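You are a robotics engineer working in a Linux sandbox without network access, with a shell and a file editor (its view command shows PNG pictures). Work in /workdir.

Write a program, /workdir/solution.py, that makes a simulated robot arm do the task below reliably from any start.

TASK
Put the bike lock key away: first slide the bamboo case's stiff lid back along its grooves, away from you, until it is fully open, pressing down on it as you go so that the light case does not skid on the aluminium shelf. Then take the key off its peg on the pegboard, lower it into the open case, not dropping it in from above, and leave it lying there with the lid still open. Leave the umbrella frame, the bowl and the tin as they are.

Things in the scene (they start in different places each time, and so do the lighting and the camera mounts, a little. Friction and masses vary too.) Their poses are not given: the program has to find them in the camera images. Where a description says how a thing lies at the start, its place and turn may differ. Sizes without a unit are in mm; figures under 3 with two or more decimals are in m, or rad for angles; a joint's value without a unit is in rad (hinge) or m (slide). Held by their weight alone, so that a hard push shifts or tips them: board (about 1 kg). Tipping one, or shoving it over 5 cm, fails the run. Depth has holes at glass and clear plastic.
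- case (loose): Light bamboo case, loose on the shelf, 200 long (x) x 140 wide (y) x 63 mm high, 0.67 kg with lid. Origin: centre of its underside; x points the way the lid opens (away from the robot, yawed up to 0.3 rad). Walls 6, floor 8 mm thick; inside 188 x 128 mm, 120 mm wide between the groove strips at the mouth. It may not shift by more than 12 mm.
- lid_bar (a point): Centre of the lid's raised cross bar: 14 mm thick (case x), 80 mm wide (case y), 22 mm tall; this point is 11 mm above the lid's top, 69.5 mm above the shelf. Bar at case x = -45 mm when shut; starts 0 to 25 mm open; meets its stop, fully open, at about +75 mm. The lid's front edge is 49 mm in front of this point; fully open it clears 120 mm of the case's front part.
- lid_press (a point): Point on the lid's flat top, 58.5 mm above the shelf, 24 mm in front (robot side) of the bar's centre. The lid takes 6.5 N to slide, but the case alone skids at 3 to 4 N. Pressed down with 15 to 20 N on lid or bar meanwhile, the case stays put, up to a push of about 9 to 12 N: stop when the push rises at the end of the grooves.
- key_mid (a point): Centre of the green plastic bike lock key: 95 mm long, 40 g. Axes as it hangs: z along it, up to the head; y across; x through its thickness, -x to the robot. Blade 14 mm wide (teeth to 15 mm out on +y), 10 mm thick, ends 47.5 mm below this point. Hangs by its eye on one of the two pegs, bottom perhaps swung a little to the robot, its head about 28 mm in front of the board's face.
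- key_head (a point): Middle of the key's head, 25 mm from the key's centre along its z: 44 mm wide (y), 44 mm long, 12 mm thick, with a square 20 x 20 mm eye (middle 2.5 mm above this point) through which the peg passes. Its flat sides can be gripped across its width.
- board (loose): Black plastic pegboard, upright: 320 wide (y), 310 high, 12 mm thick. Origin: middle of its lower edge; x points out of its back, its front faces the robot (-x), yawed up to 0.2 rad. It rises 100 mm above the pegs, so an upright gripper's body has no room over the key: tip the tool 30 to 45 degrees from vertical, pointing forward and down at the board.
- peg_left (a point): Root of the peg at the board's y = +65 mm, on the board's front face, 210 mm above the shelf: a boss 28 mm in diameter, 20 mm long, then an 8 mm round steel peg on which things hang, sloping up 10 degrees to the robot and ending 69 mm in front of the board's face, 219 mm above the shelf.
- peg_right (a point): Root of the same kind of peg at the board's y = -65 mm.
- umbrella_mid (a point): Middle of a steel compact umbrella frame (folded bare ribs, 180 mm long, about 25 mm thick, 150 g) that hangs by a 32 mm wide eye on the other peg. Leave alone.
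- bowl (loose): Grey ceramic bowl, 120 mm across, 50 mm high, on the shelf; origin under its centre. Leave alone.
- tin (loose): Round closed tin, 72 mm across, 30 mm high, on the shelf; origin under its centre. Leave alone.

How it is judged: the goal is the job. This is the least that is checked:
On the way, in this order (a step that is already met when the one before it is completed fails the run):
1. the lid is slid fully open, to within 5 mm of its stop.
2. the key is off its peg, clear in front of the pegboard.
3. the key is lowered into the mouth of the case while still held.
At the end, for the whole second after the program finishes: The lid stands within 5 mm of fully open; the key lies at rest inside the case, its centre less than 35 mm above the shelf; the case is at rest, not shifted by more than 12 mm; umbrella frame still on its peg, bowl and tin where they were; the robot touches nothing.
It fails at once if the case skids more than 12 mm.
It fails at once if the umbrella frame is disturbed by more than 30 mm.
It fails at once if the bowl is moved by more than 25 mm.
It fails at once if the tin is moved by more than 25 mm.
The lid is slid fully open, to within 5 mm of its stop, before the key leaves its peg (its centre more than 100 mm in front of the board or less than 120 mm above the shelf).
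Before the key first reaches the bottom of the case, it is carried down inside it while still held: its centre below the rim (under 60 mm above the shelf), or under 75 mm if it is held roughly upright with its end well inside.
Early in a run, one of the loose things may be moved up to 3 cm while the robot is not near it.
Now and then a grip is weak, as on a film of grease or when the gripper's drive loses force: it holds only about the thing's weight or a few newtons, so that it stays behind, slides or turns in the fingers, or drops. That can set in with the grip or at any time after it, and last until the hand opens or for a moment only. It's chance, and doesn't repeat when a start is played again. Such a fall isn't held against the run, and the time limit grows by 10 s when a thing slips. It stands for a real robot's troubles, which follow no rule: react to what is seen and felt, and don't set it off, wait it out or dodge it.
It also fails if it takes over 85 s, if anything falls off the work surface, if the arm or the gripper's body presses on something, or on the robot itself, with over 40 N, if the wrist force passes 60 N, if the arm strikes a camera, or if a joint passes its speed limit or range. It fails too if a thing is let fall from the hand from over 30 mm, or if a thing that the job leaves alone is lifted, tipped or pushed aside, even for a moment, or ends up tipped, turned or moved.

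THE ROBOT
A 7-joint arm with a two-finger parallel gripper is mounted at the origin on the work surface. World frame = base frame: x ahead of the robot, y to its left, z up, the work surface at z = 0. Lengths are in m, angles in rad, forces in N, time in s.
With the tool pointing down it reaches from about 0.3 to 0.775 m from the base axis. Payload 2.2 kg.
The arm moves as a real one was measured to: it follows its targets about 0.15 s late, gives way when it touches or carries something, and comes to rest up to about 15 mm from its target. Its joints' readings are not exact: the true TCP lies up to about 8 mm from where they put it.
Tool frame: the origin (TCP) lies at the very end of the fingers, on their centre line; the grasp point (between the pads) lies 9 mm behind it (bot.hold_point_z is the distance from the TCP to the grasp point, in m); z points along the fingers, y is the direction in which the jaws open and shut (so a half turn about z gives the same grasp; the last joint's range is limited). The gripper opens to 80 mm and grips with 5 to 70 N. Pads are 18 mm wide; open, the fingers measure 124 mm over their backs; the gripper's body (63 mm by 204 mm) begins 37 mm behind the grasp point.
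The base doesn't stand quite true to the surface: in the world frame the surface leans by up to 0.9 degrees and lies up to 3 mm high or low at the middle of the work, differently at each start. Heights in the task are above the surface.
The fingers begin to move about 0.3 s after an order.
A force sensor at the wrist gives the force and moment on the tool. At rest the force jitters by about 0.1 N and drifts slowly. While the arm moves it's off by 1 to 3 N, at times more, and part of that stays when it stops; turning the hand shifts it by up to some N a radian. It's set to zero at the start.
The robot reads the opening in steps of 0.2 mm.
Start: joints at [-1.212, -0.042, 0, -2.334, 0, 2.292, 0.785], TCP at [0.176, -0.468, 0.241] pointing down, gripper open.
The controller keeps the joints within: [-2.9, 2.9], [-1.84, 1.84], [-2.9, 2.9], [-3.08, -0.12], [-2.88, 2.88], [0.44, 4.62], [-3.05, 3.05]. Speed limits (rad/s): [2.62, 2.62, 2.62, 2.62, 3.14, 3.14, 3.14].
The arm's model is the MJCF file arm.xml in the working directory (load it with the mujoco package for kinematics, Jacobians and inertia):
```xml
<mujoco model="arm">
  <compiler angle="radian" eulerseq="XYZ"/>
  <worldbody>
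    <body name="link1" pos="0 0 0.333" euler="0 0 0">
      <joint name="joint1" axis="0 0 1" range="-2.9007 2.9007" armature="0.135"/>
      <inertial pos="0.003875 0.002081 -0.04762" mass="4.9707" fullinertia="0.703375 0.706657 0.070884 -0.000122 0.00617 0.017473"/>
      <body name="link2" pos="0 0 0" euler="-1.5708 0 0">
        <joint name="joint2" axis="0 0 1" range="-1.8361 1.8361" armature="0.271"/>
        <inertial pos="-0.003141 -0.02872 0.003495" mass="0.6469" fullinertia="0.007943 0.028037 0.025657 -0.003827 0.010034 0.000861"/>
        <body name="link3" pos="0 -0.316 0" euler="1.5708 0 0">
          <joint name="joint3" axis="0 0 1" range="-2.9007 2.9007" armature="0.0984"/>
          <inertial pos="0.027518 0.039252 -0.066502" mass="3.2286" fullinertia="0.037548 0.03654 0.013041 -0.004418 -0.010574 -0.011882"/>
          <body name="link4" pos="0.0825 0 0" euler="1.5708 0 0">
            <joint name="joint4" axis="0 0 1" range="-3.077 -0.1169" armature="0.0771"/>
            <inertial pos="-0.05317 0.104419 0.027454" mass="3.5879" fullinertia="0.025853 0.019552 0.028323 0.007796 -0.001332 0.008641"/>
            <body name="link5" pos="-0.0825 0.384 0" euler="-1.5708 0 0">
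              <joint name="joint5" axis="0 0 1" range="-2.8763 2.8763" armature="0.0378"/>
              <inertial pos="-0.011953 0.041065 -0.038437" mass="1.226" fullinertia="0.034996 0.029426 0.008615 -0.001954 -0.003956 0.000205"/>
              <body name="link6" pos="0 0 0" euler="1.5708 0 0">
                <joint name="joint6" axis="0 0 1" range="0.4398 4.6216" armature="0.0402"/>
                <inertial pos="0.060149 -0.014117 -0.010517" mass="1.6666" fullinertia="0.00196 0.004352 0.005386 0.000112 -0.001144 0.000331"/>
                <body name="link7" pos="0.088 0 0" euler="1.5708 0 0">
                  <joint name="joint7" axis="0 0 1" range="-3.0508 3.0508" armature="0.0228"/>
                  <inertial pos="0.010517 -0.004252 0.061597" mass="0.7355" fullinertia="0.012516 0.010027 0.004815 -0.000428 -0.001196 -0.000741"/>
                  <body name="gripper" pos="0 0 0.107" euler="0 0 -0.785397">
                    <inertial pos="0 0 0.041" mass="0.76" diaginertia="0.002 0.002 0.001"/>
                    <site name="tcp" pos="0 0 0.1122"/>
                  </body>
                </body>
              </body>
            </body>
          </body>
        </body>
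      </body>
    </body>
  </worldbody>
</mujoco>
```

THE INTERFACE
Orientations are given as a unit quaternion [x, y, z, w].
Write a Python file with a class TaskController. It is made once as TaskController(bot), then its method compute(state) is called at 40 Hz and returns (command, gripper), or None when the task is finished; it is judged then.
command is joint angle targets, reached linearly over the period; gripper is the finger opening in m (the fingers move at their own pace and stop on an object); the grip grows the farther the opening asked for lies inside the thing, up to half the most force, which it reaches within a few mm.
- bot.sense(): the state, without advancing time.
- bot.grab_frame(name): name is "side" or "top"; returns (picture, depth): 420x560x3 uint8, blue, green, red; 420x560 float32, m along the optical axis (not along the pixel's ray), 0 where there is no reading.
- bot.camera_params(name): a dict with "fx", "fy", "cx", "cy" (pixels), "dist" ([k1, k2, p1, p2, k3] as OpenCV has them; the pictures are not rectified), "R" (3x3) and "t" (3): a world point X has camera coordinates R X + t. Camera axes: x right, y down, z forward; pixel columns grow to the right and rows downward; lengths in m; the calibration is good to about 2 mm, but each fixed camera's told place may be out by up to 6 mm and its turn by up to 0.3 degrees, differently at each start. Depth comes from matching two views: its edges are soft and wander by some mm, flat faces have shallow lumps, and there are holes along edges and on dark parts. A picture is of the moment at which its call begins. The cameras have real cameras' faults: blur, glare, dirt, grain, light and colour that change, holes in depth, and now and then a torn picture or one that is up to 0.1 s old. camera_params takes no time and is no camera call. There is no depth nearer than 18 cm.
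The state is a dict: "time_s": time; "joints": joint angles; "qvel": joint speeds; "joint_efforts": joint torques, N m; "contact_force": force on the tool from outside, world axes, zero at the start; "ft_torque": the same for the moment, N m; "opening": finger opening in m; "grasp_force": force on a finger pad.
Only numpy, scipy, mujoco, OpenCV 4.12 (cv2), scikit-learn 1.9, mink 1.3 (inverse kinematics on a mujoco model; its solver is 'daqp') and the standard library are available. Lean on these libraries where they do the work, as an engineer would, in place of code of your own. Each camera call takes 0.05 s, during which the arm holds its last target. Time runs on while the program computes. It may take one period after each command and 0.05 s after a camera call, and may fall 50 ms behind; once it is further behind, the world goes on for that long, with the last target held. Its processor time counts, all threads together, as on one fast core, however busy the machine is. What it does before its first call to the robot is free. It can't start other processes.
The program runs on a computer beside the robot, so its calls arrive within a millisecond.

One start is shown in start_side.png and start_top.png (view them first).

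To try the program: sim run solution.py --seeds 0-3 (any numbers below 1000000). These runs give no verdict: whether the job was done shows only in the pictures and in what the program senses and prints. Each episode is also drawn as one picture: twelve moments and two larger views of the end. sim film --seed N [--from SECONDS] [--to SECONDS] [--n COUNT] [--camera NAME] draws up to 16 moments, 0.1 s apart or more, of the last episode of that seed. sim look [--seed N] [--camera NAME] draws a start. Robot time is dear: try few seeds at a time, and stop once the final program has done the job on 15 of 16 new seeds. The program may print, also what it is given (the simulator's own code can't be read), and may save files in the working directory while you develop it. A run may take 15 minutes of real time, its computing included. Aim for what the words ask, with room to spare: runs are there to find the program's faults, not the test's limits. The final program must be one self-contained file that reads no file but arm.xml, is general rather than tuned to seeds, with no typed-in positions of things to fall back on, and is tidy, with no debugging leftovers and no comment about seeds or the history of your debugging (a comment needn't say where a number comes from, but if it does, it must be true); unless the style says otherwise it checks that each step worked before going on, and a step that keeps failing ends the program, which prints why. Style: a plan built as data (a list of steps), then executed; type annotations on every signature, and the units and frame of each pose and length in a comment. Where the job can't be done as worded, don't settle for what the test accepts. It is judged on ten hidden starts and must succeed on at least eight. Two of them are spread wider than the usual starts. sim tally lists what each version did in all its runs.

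View /workdir/start_side.png

View /workdir/start_top.png

```bash
cd /workdir; ls -la; sim --help; sim run --help; nproc; python --version
```

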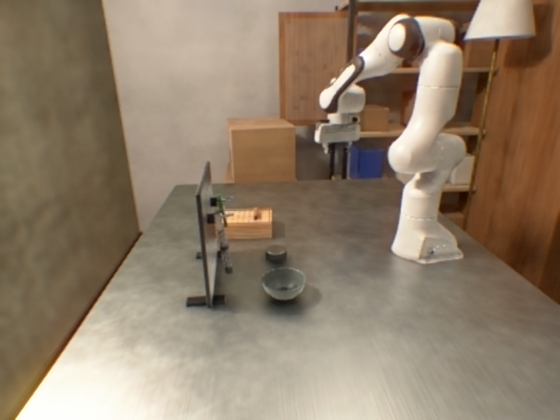

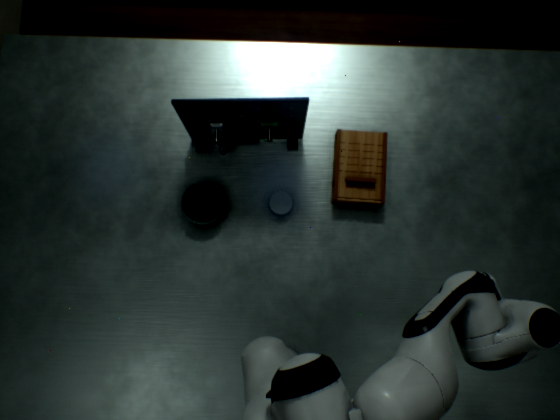

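```text
total 468
drwxr-xr-x  3 agent agent   4096 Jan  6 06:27 .
drwxr-xr-x 23 root  root    4096 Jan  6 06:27 ..
-rw-r--r--  1 agent agent   2541 Jan  1  1970 arm.xml
drwxr-xr-x  2 agent agent   4096 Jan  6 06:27 pics
-rw-r--r--  1 agent agent 244608 Jan  1  1970 start_side.png
-rw-r--r--  1 agent agent 213685 Jan  1  1970 start_top.png
usage: sim [-h] {run,look,film,tally} ...

positional arguments:
  {run,look,film,tally}

options:
  -h, --help            show this help message and exit
usage: sim run [-h] [--seeds SEEDS] [--film] program

positional arguments:
  program

options:
  -h, --help     show this help message and exit
  --seeds SEEDS
  --film
4
Python 3.13.15
```

```bash
cd /workdir; mkdir -p dev data; cat > dev/cap.py <<'E'
import pickle, time, os, numpy as np
class TaskController:
    def __init__(s, bot):
        s.bot=bot
    def compute(s, st):
        d={'st':st}
        for n in ('side','top'):
            d[n]=[s.bot.grab_frame(n) for _ in range(5)]
            d[n+'_p']=s.bot.camera_params(n)
        k=len(os.listdir('/workdir/data'))
        fn='/workdir/data/c%d_%d.pkl'%(time.time_ns()%10**12,os.getpid())
        pickle.dump(d,open(fn,'wb'))
        print(fn, st, d['side_p'], d['top_p'], s.bot.hold_point_z, dir(s.bot))
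        return None
E
time sim run dev/cap.py --seeds 0-1; ls data pics; sim look --help; sim film --help
```

```text
seed 0: ran (1.85 s, 0.05 s of it while the program computed)
  peaks (forces smoothed over 0.04 s; joint_speed as a share of its limit): {'wrist_N': 0.08, 'joint_speed': 0.0}
  printed:
    /workdir/data/c896993225172_883.pkl {'time_s': 0.0, 'joints': array([-1.21210165e+00, -3.71400564e-02,  1.03090941e-04, -2.33364642e+00,
           -5.49756093e-08,  2.29250673e+00,  7.85403193e-01]), 'qvel': array([-0.00087211, -0.00046198, -0.00061523, -0.00028023,  0.00045543,
            0.00138995,  0.00023232]), 'joint_efforts': array([ -0.08533514, -27.54740467,  -0.10382411,  21.38740321,
             0.4699617 ,   2.4391508 ,  -0.08949464]), 'contact_force': array([0., 0., 0.]), 'ft_torque': array([-0.00195024, -0.00126149, -0.00293348]), 'grasp_force': 0.0, 'opening': 0.080565} {'fx': 372.64500000000004, 'fy': 372.64500000000004, 'cx': 279.5, 'cy': 209.5, 'dist': array([-0.05,  0.06,  0.  ,  0.  ,  0.  ]), 'R': array([[-0.99927371,  0.03264321,  0.01965911],
           [-0.00632189,  0.36674108, -0.93030157],
           [-0.03757783, -0.92975018, -0.36626835]]), 't': array([0.44559639, 0.1329953 , 1.21712384])} {'fx': 530.4833333333333, 'fy': 530.0283333333334, 'cx': 279.55833333333334, 'cy': 204.99666666666664, 'dist': array([0., 0., 0., 0., 0.]), 'R': array([[-0.00730238, -0.9999478 , -0.00714619],
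           [-0.98434975,  0.00844644, -0.17602337],
           [ 0.17607454,  0.00574896, -0.98436005]]), 't': array([0.00413444, 0.4641277 , 1.41022582])} 0.0088 ['PlanningError', '__class__', '__delattr__', '__dict__', '__dir__', '__doc__', '__eq__', '__format__', '__ge__', '__getattribute__', '__getstate__', '__gt__', '__hash__', '__init__', '__init_subclass__', '__le__', '__lt__', '__module__', '__ne__', '__new__', '__reduce__', '__reduce_ex__', '__repr__', '__setattr__', '__sizeof__', '__str__', '__subclasshook__', '__weakref__', 'camera_params', 'grab_frame', 'hold_point_z', 'sense']
seed 1: ran (1.8 s)
  peaks (forces smoothed over 0.04 s; joint_speed as a share of its limit): {'wrist_N': 0.1, 'joint_speed': 0.0}
  printed:
    /workdir/data/c897316918590_884.pkl {'time_s': 0.0, 'joints': array([-1.21209963e+00, -3.71453851e-02,  1.00309342e-04, -2.33365077e+00,
            4.08840937e-07,  2.29251224e+00,  7.85399172e-01]), 'qvel': array([-7.32027702e-04,  5.86032591e-04,  9.87981531e-04,  1.19272589e-03,
            7.16825594e-04,  2.88837936e-04,  3.07617293e-05]), 'joint_efforts': array([  0.31490272, -27.62721553,   0.30984604,  21.35516964,
             0.47537734,   2.43554723,  -0.08976911]), 'contact_force': array([0., 0., 0.]), 'ft_torque': array([ 0.00289478, -0.00662313,  0.00195952]), 'grasp_force': 0.0, 'opening': 0.080565} {'fx': 372.64500000000004, 'fy': 372.64500000000004, 'cx': 279.5, 'cy': 209.5, 'dist': array([-0.05,  0.06,  0.  ,  0.  ,  0.  ]), 'R': array([[-0.99858542,  0.05250735, -0.00837443],
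           [ 0.02699257,  0.36491515, -0.93064941],
           [-0.04580998, -0.92955899, -0.36581626]]), 't': array([0.44515293, 0.1126116 , 1.23951791])} {'fx': 530.4833333333333, 'fy': 530.0283333333334, 'cx': 279.55833333333334, 'cy': 204.99666666666664, 'dist': array([0., 0., 0., 0., 0.]), 'R': array([[-1.99111538e-02, -9.99793691e-01, -4.01522032e-03],
           [-9.85068620e-01,  2.03044865e-02, -1.70960644e-01],
           [ 1.71006900e-01,  5.51243863e-04, -9.85269677e-01]]), 't': array([0.02632622, 0.46069229, 1.43342107])} 0.0088 ['PlanningError', '__class__', '__delattr__', '__dict__', '__dir__', '__doc__', '__eq__', '__format__', '__ge__', '__getattribute__', '__getstate__', '__gt__', '__hash__', '__init__', '__init_subclass__', '__le__', '__lt__', '__module__', '__ne__', '__new__', '__reduce__', '__reduce_ex__', '__repr__', '__setattr__', '__sizeof__', '__str__', '__subclasshook__', '__weakref__', 'camera_params', 'grab_frame', 'hold_point_z', 'sense']
2 run
data:
c896993225172_883.pkl
c897316918590_884.pkl

pics:
usage: sim look [-h] [--seed SEED] [--camera CAMERA]

options:
  -h, --help       show this help message and exit
  --seed SEED
  --camera CAMERA
usage: sim film [-h] [--seed SEED] [--from START] [--to STOP] [--n N]
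                [--camera CAMERA]

options:
  -h, --help       show this help message and exit
  --seed SEED
  --from START
  --to STOP
  --n N
  --camera CAMERA

real	0m6.619s
user	0m0.033s
sys	0m0.000s
```

```bash
cd /workdir; rm data/*; sed -i 's/print(fn.*/print(fn)/' dev/cap.py; sim run dev/cap.py --seeds 0-11 > dev/cap.log; python - <<'E'
import re,os
t=open('dev/cap.log').read()
for s,f in re.findall(r'seed (\d+):.*?(/workdir/data/\S+)',t,re.S): os.rename(f,'data/s%s.pkl'%s)
E
ls data pics .; python - <<'E'
import pickle,cv2,numpy as np
T=[];S=[]
for i in range(12):
    d=pickle.load(open(f'data/s{i}.pkl','rb'))
    T.append(d['top'][0][0][30:300,100:460]);S.append(d['side'][0][0][120:390,90:450])
    for n in('side','top'):
        p=d[n+'_p'];print(n,(-p['R'].T@p['t']).round(3),end=' ')
    print()
for nm,L in(('T',T),('S',S)):
    cv2.imwrite(f'dev/{nm}.png',np.vstack([np.hstack(L[i*4:i*4+4]) for i in range(3)]))
E
```

View /workdir/dev/T.png

View /workdir/dev/S.png

```text
.:
arm.xml
data
dev
pics
start_side.png
start_top.png

data:
s0.pkl
s1.pkl
s10.pkl
s11.pkl
s2.pkl
s3.pkl
s4.pkl
s5.pkl
s6.pkl
s7.pkl
s8.pkl
s9.pkl

pics:
side [0.492 1.068 0.561] top [ 0.209 -0.008  1.47 ] 
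side [0.498 1.088 0.562] top [0.209 0.016 1.491] 
side [0.486 1.085 0.596] top [0.198 0.016 1.493] 
side [0.463 1.094 0.553] top [0.193 0.009 1.489] 
side [0.512 1.062 0.578] top [0.205 0.006 1.497] 
side [0.474 1.077 0.582] top [0.201 0.008 1.479] 
side [0.498 1.072 0.567] top [ 0.244 -0.003  1.486] 
side [0.469 1.062 0.584] top [ 0.177 -0.012  1.472] 
side [0.509 1.075 0.586] top [0.23  0.025 1.485] 
side [0.511 1.093 0.565] top [0.216 0.022 1.495] 
side [0.515 1.088 0.595] top [ 0.243 -0.003  1.502] 
side [0.495 1.074 0.584] top [0.189 0.014 1.495]
```

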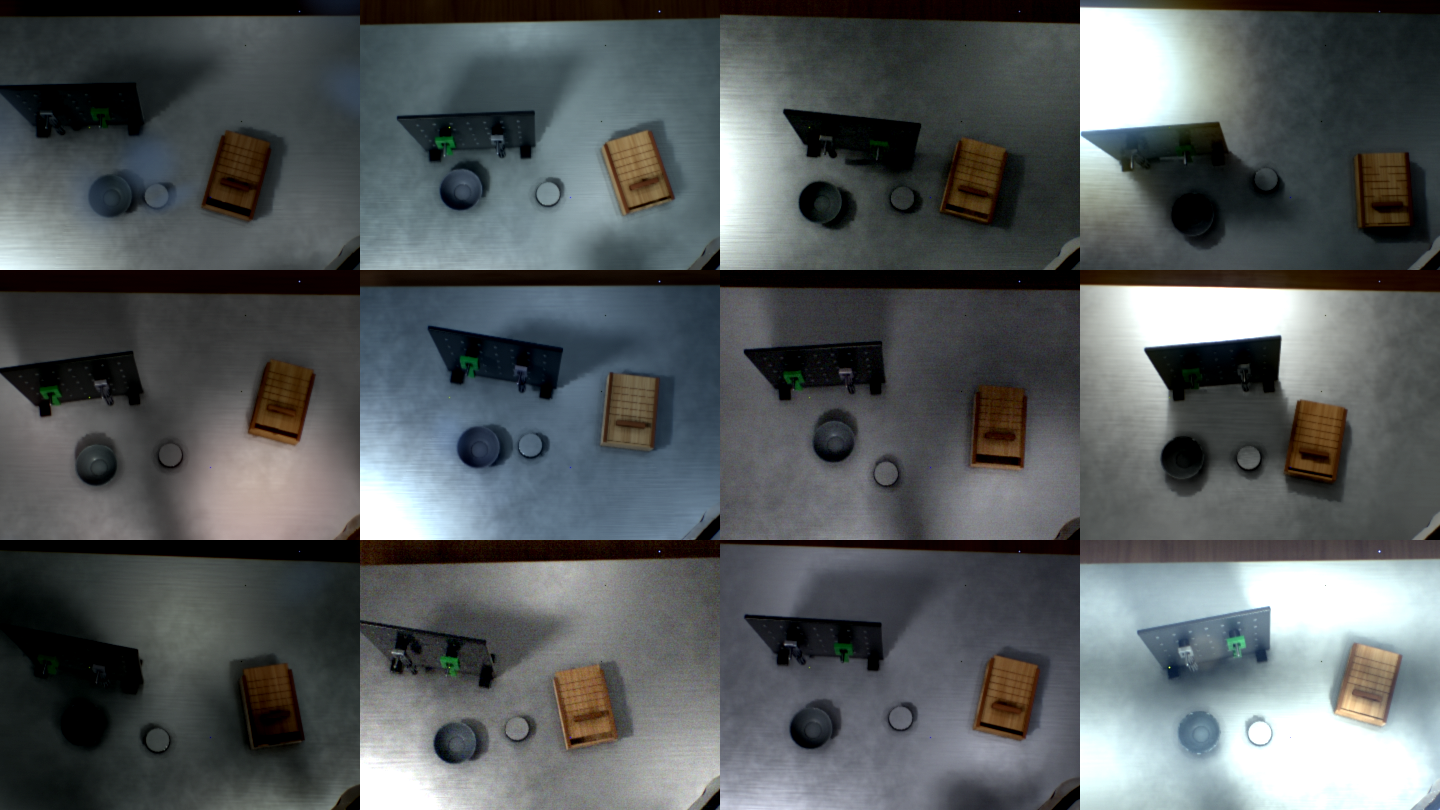

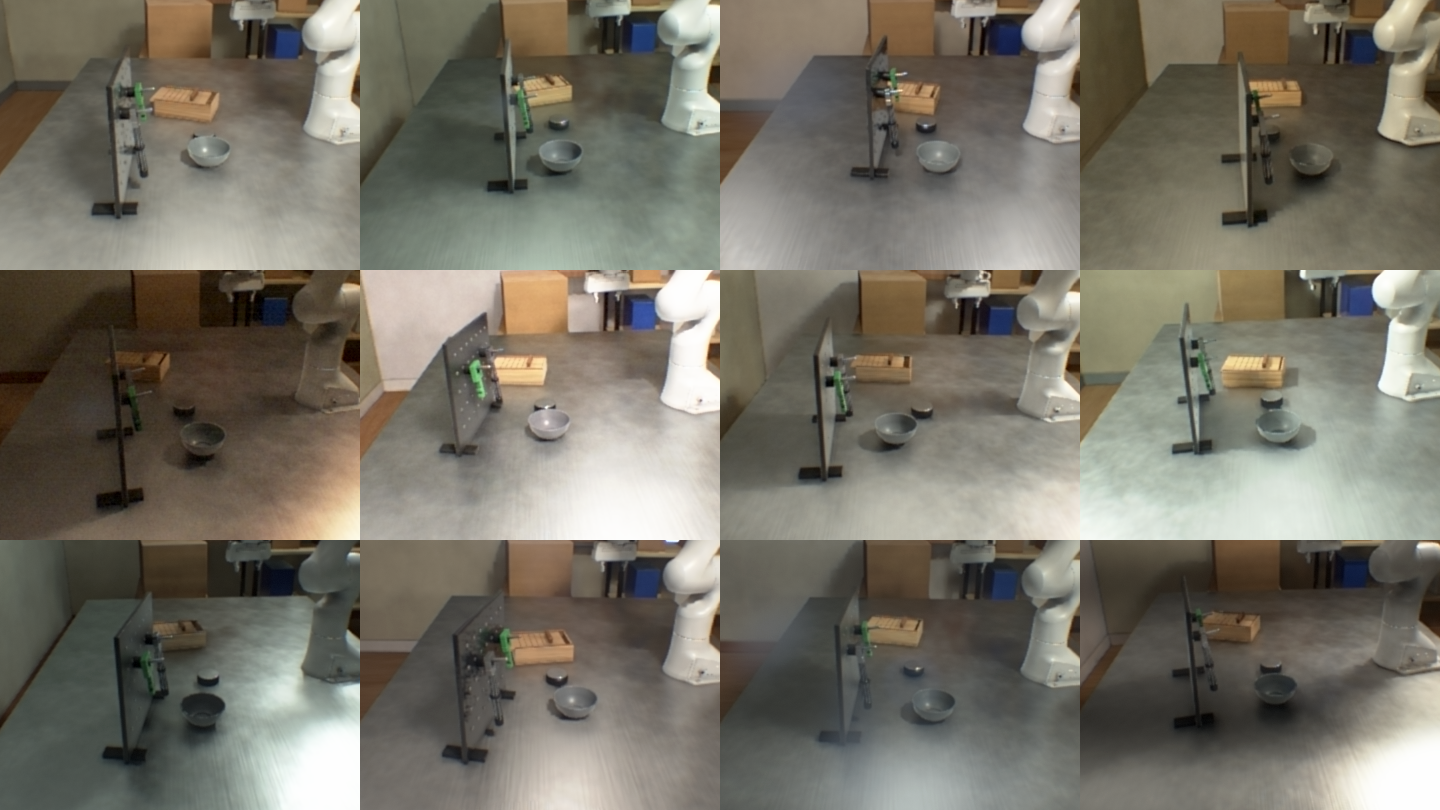

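```bash
cd /workdir; cat > dev/lib.py <<'E'
import pickle,cv2,numpy as np,warnings
warnings.simplefilter('ignore')
def load(i): return pickle.load(open(f'/workdir/data/s{i}.pkl','rb'))
def cloud(dep,p):
    v,u=np.mgrid[:420,:560]
    K=np.array([[p['fx'],0,p['cx']],[0,p['fy'],p['cy']],[0,0,1]])
    n=cv2.undistortPoints(np.stack([u,v],-1).reshape(-1,1,2).astype(float),K,p['dist']).reshape(420,560,2)
    c=np.dstack([n,np.ones((420,560))])*dep[...,None]
    return (c-p['t'])@p['R']
def fuse(fr):
    D=np.array([f[1] for f in fr]);D[D==0]=np.nan
    return np.mean([f[0] for f in fr],0),np.nanmedian(D,0)
E
python - <<'E'
import sys;sys.path.insert(0,'dev')
from lib import *
for cam,sl in(('top',np.s_[60:280,90:460]),('side',np.s_[130:350,120:490])):
  rows=[]
  for i in (0,3,8,11):
    d=load(i);im,dep=fuse(d[cam]);P=cloud(dep,d[cam+'_p'])
    z=P[...,2];c=cv2.applyColorMap(np.uint8(np.clip(np.nan_to_num(z+.02)/.34,0,1)*255),cv2.COLORMAP_TURBO);c[np.isnan(z)]=0
    g=np.uint8((im/255)**.55*255)
    rows.append(cv2.resize(np.hstack([g[sl],c[sl]]),None,fx=2,fy=2,interpolation=cv2.INTER_NEAREST))
  cv2.imwrite(f'dev/{cam}.png',np.vstack(rows))
E
```

View /workdir/dev/top.png

View /workdir/dev/side.png

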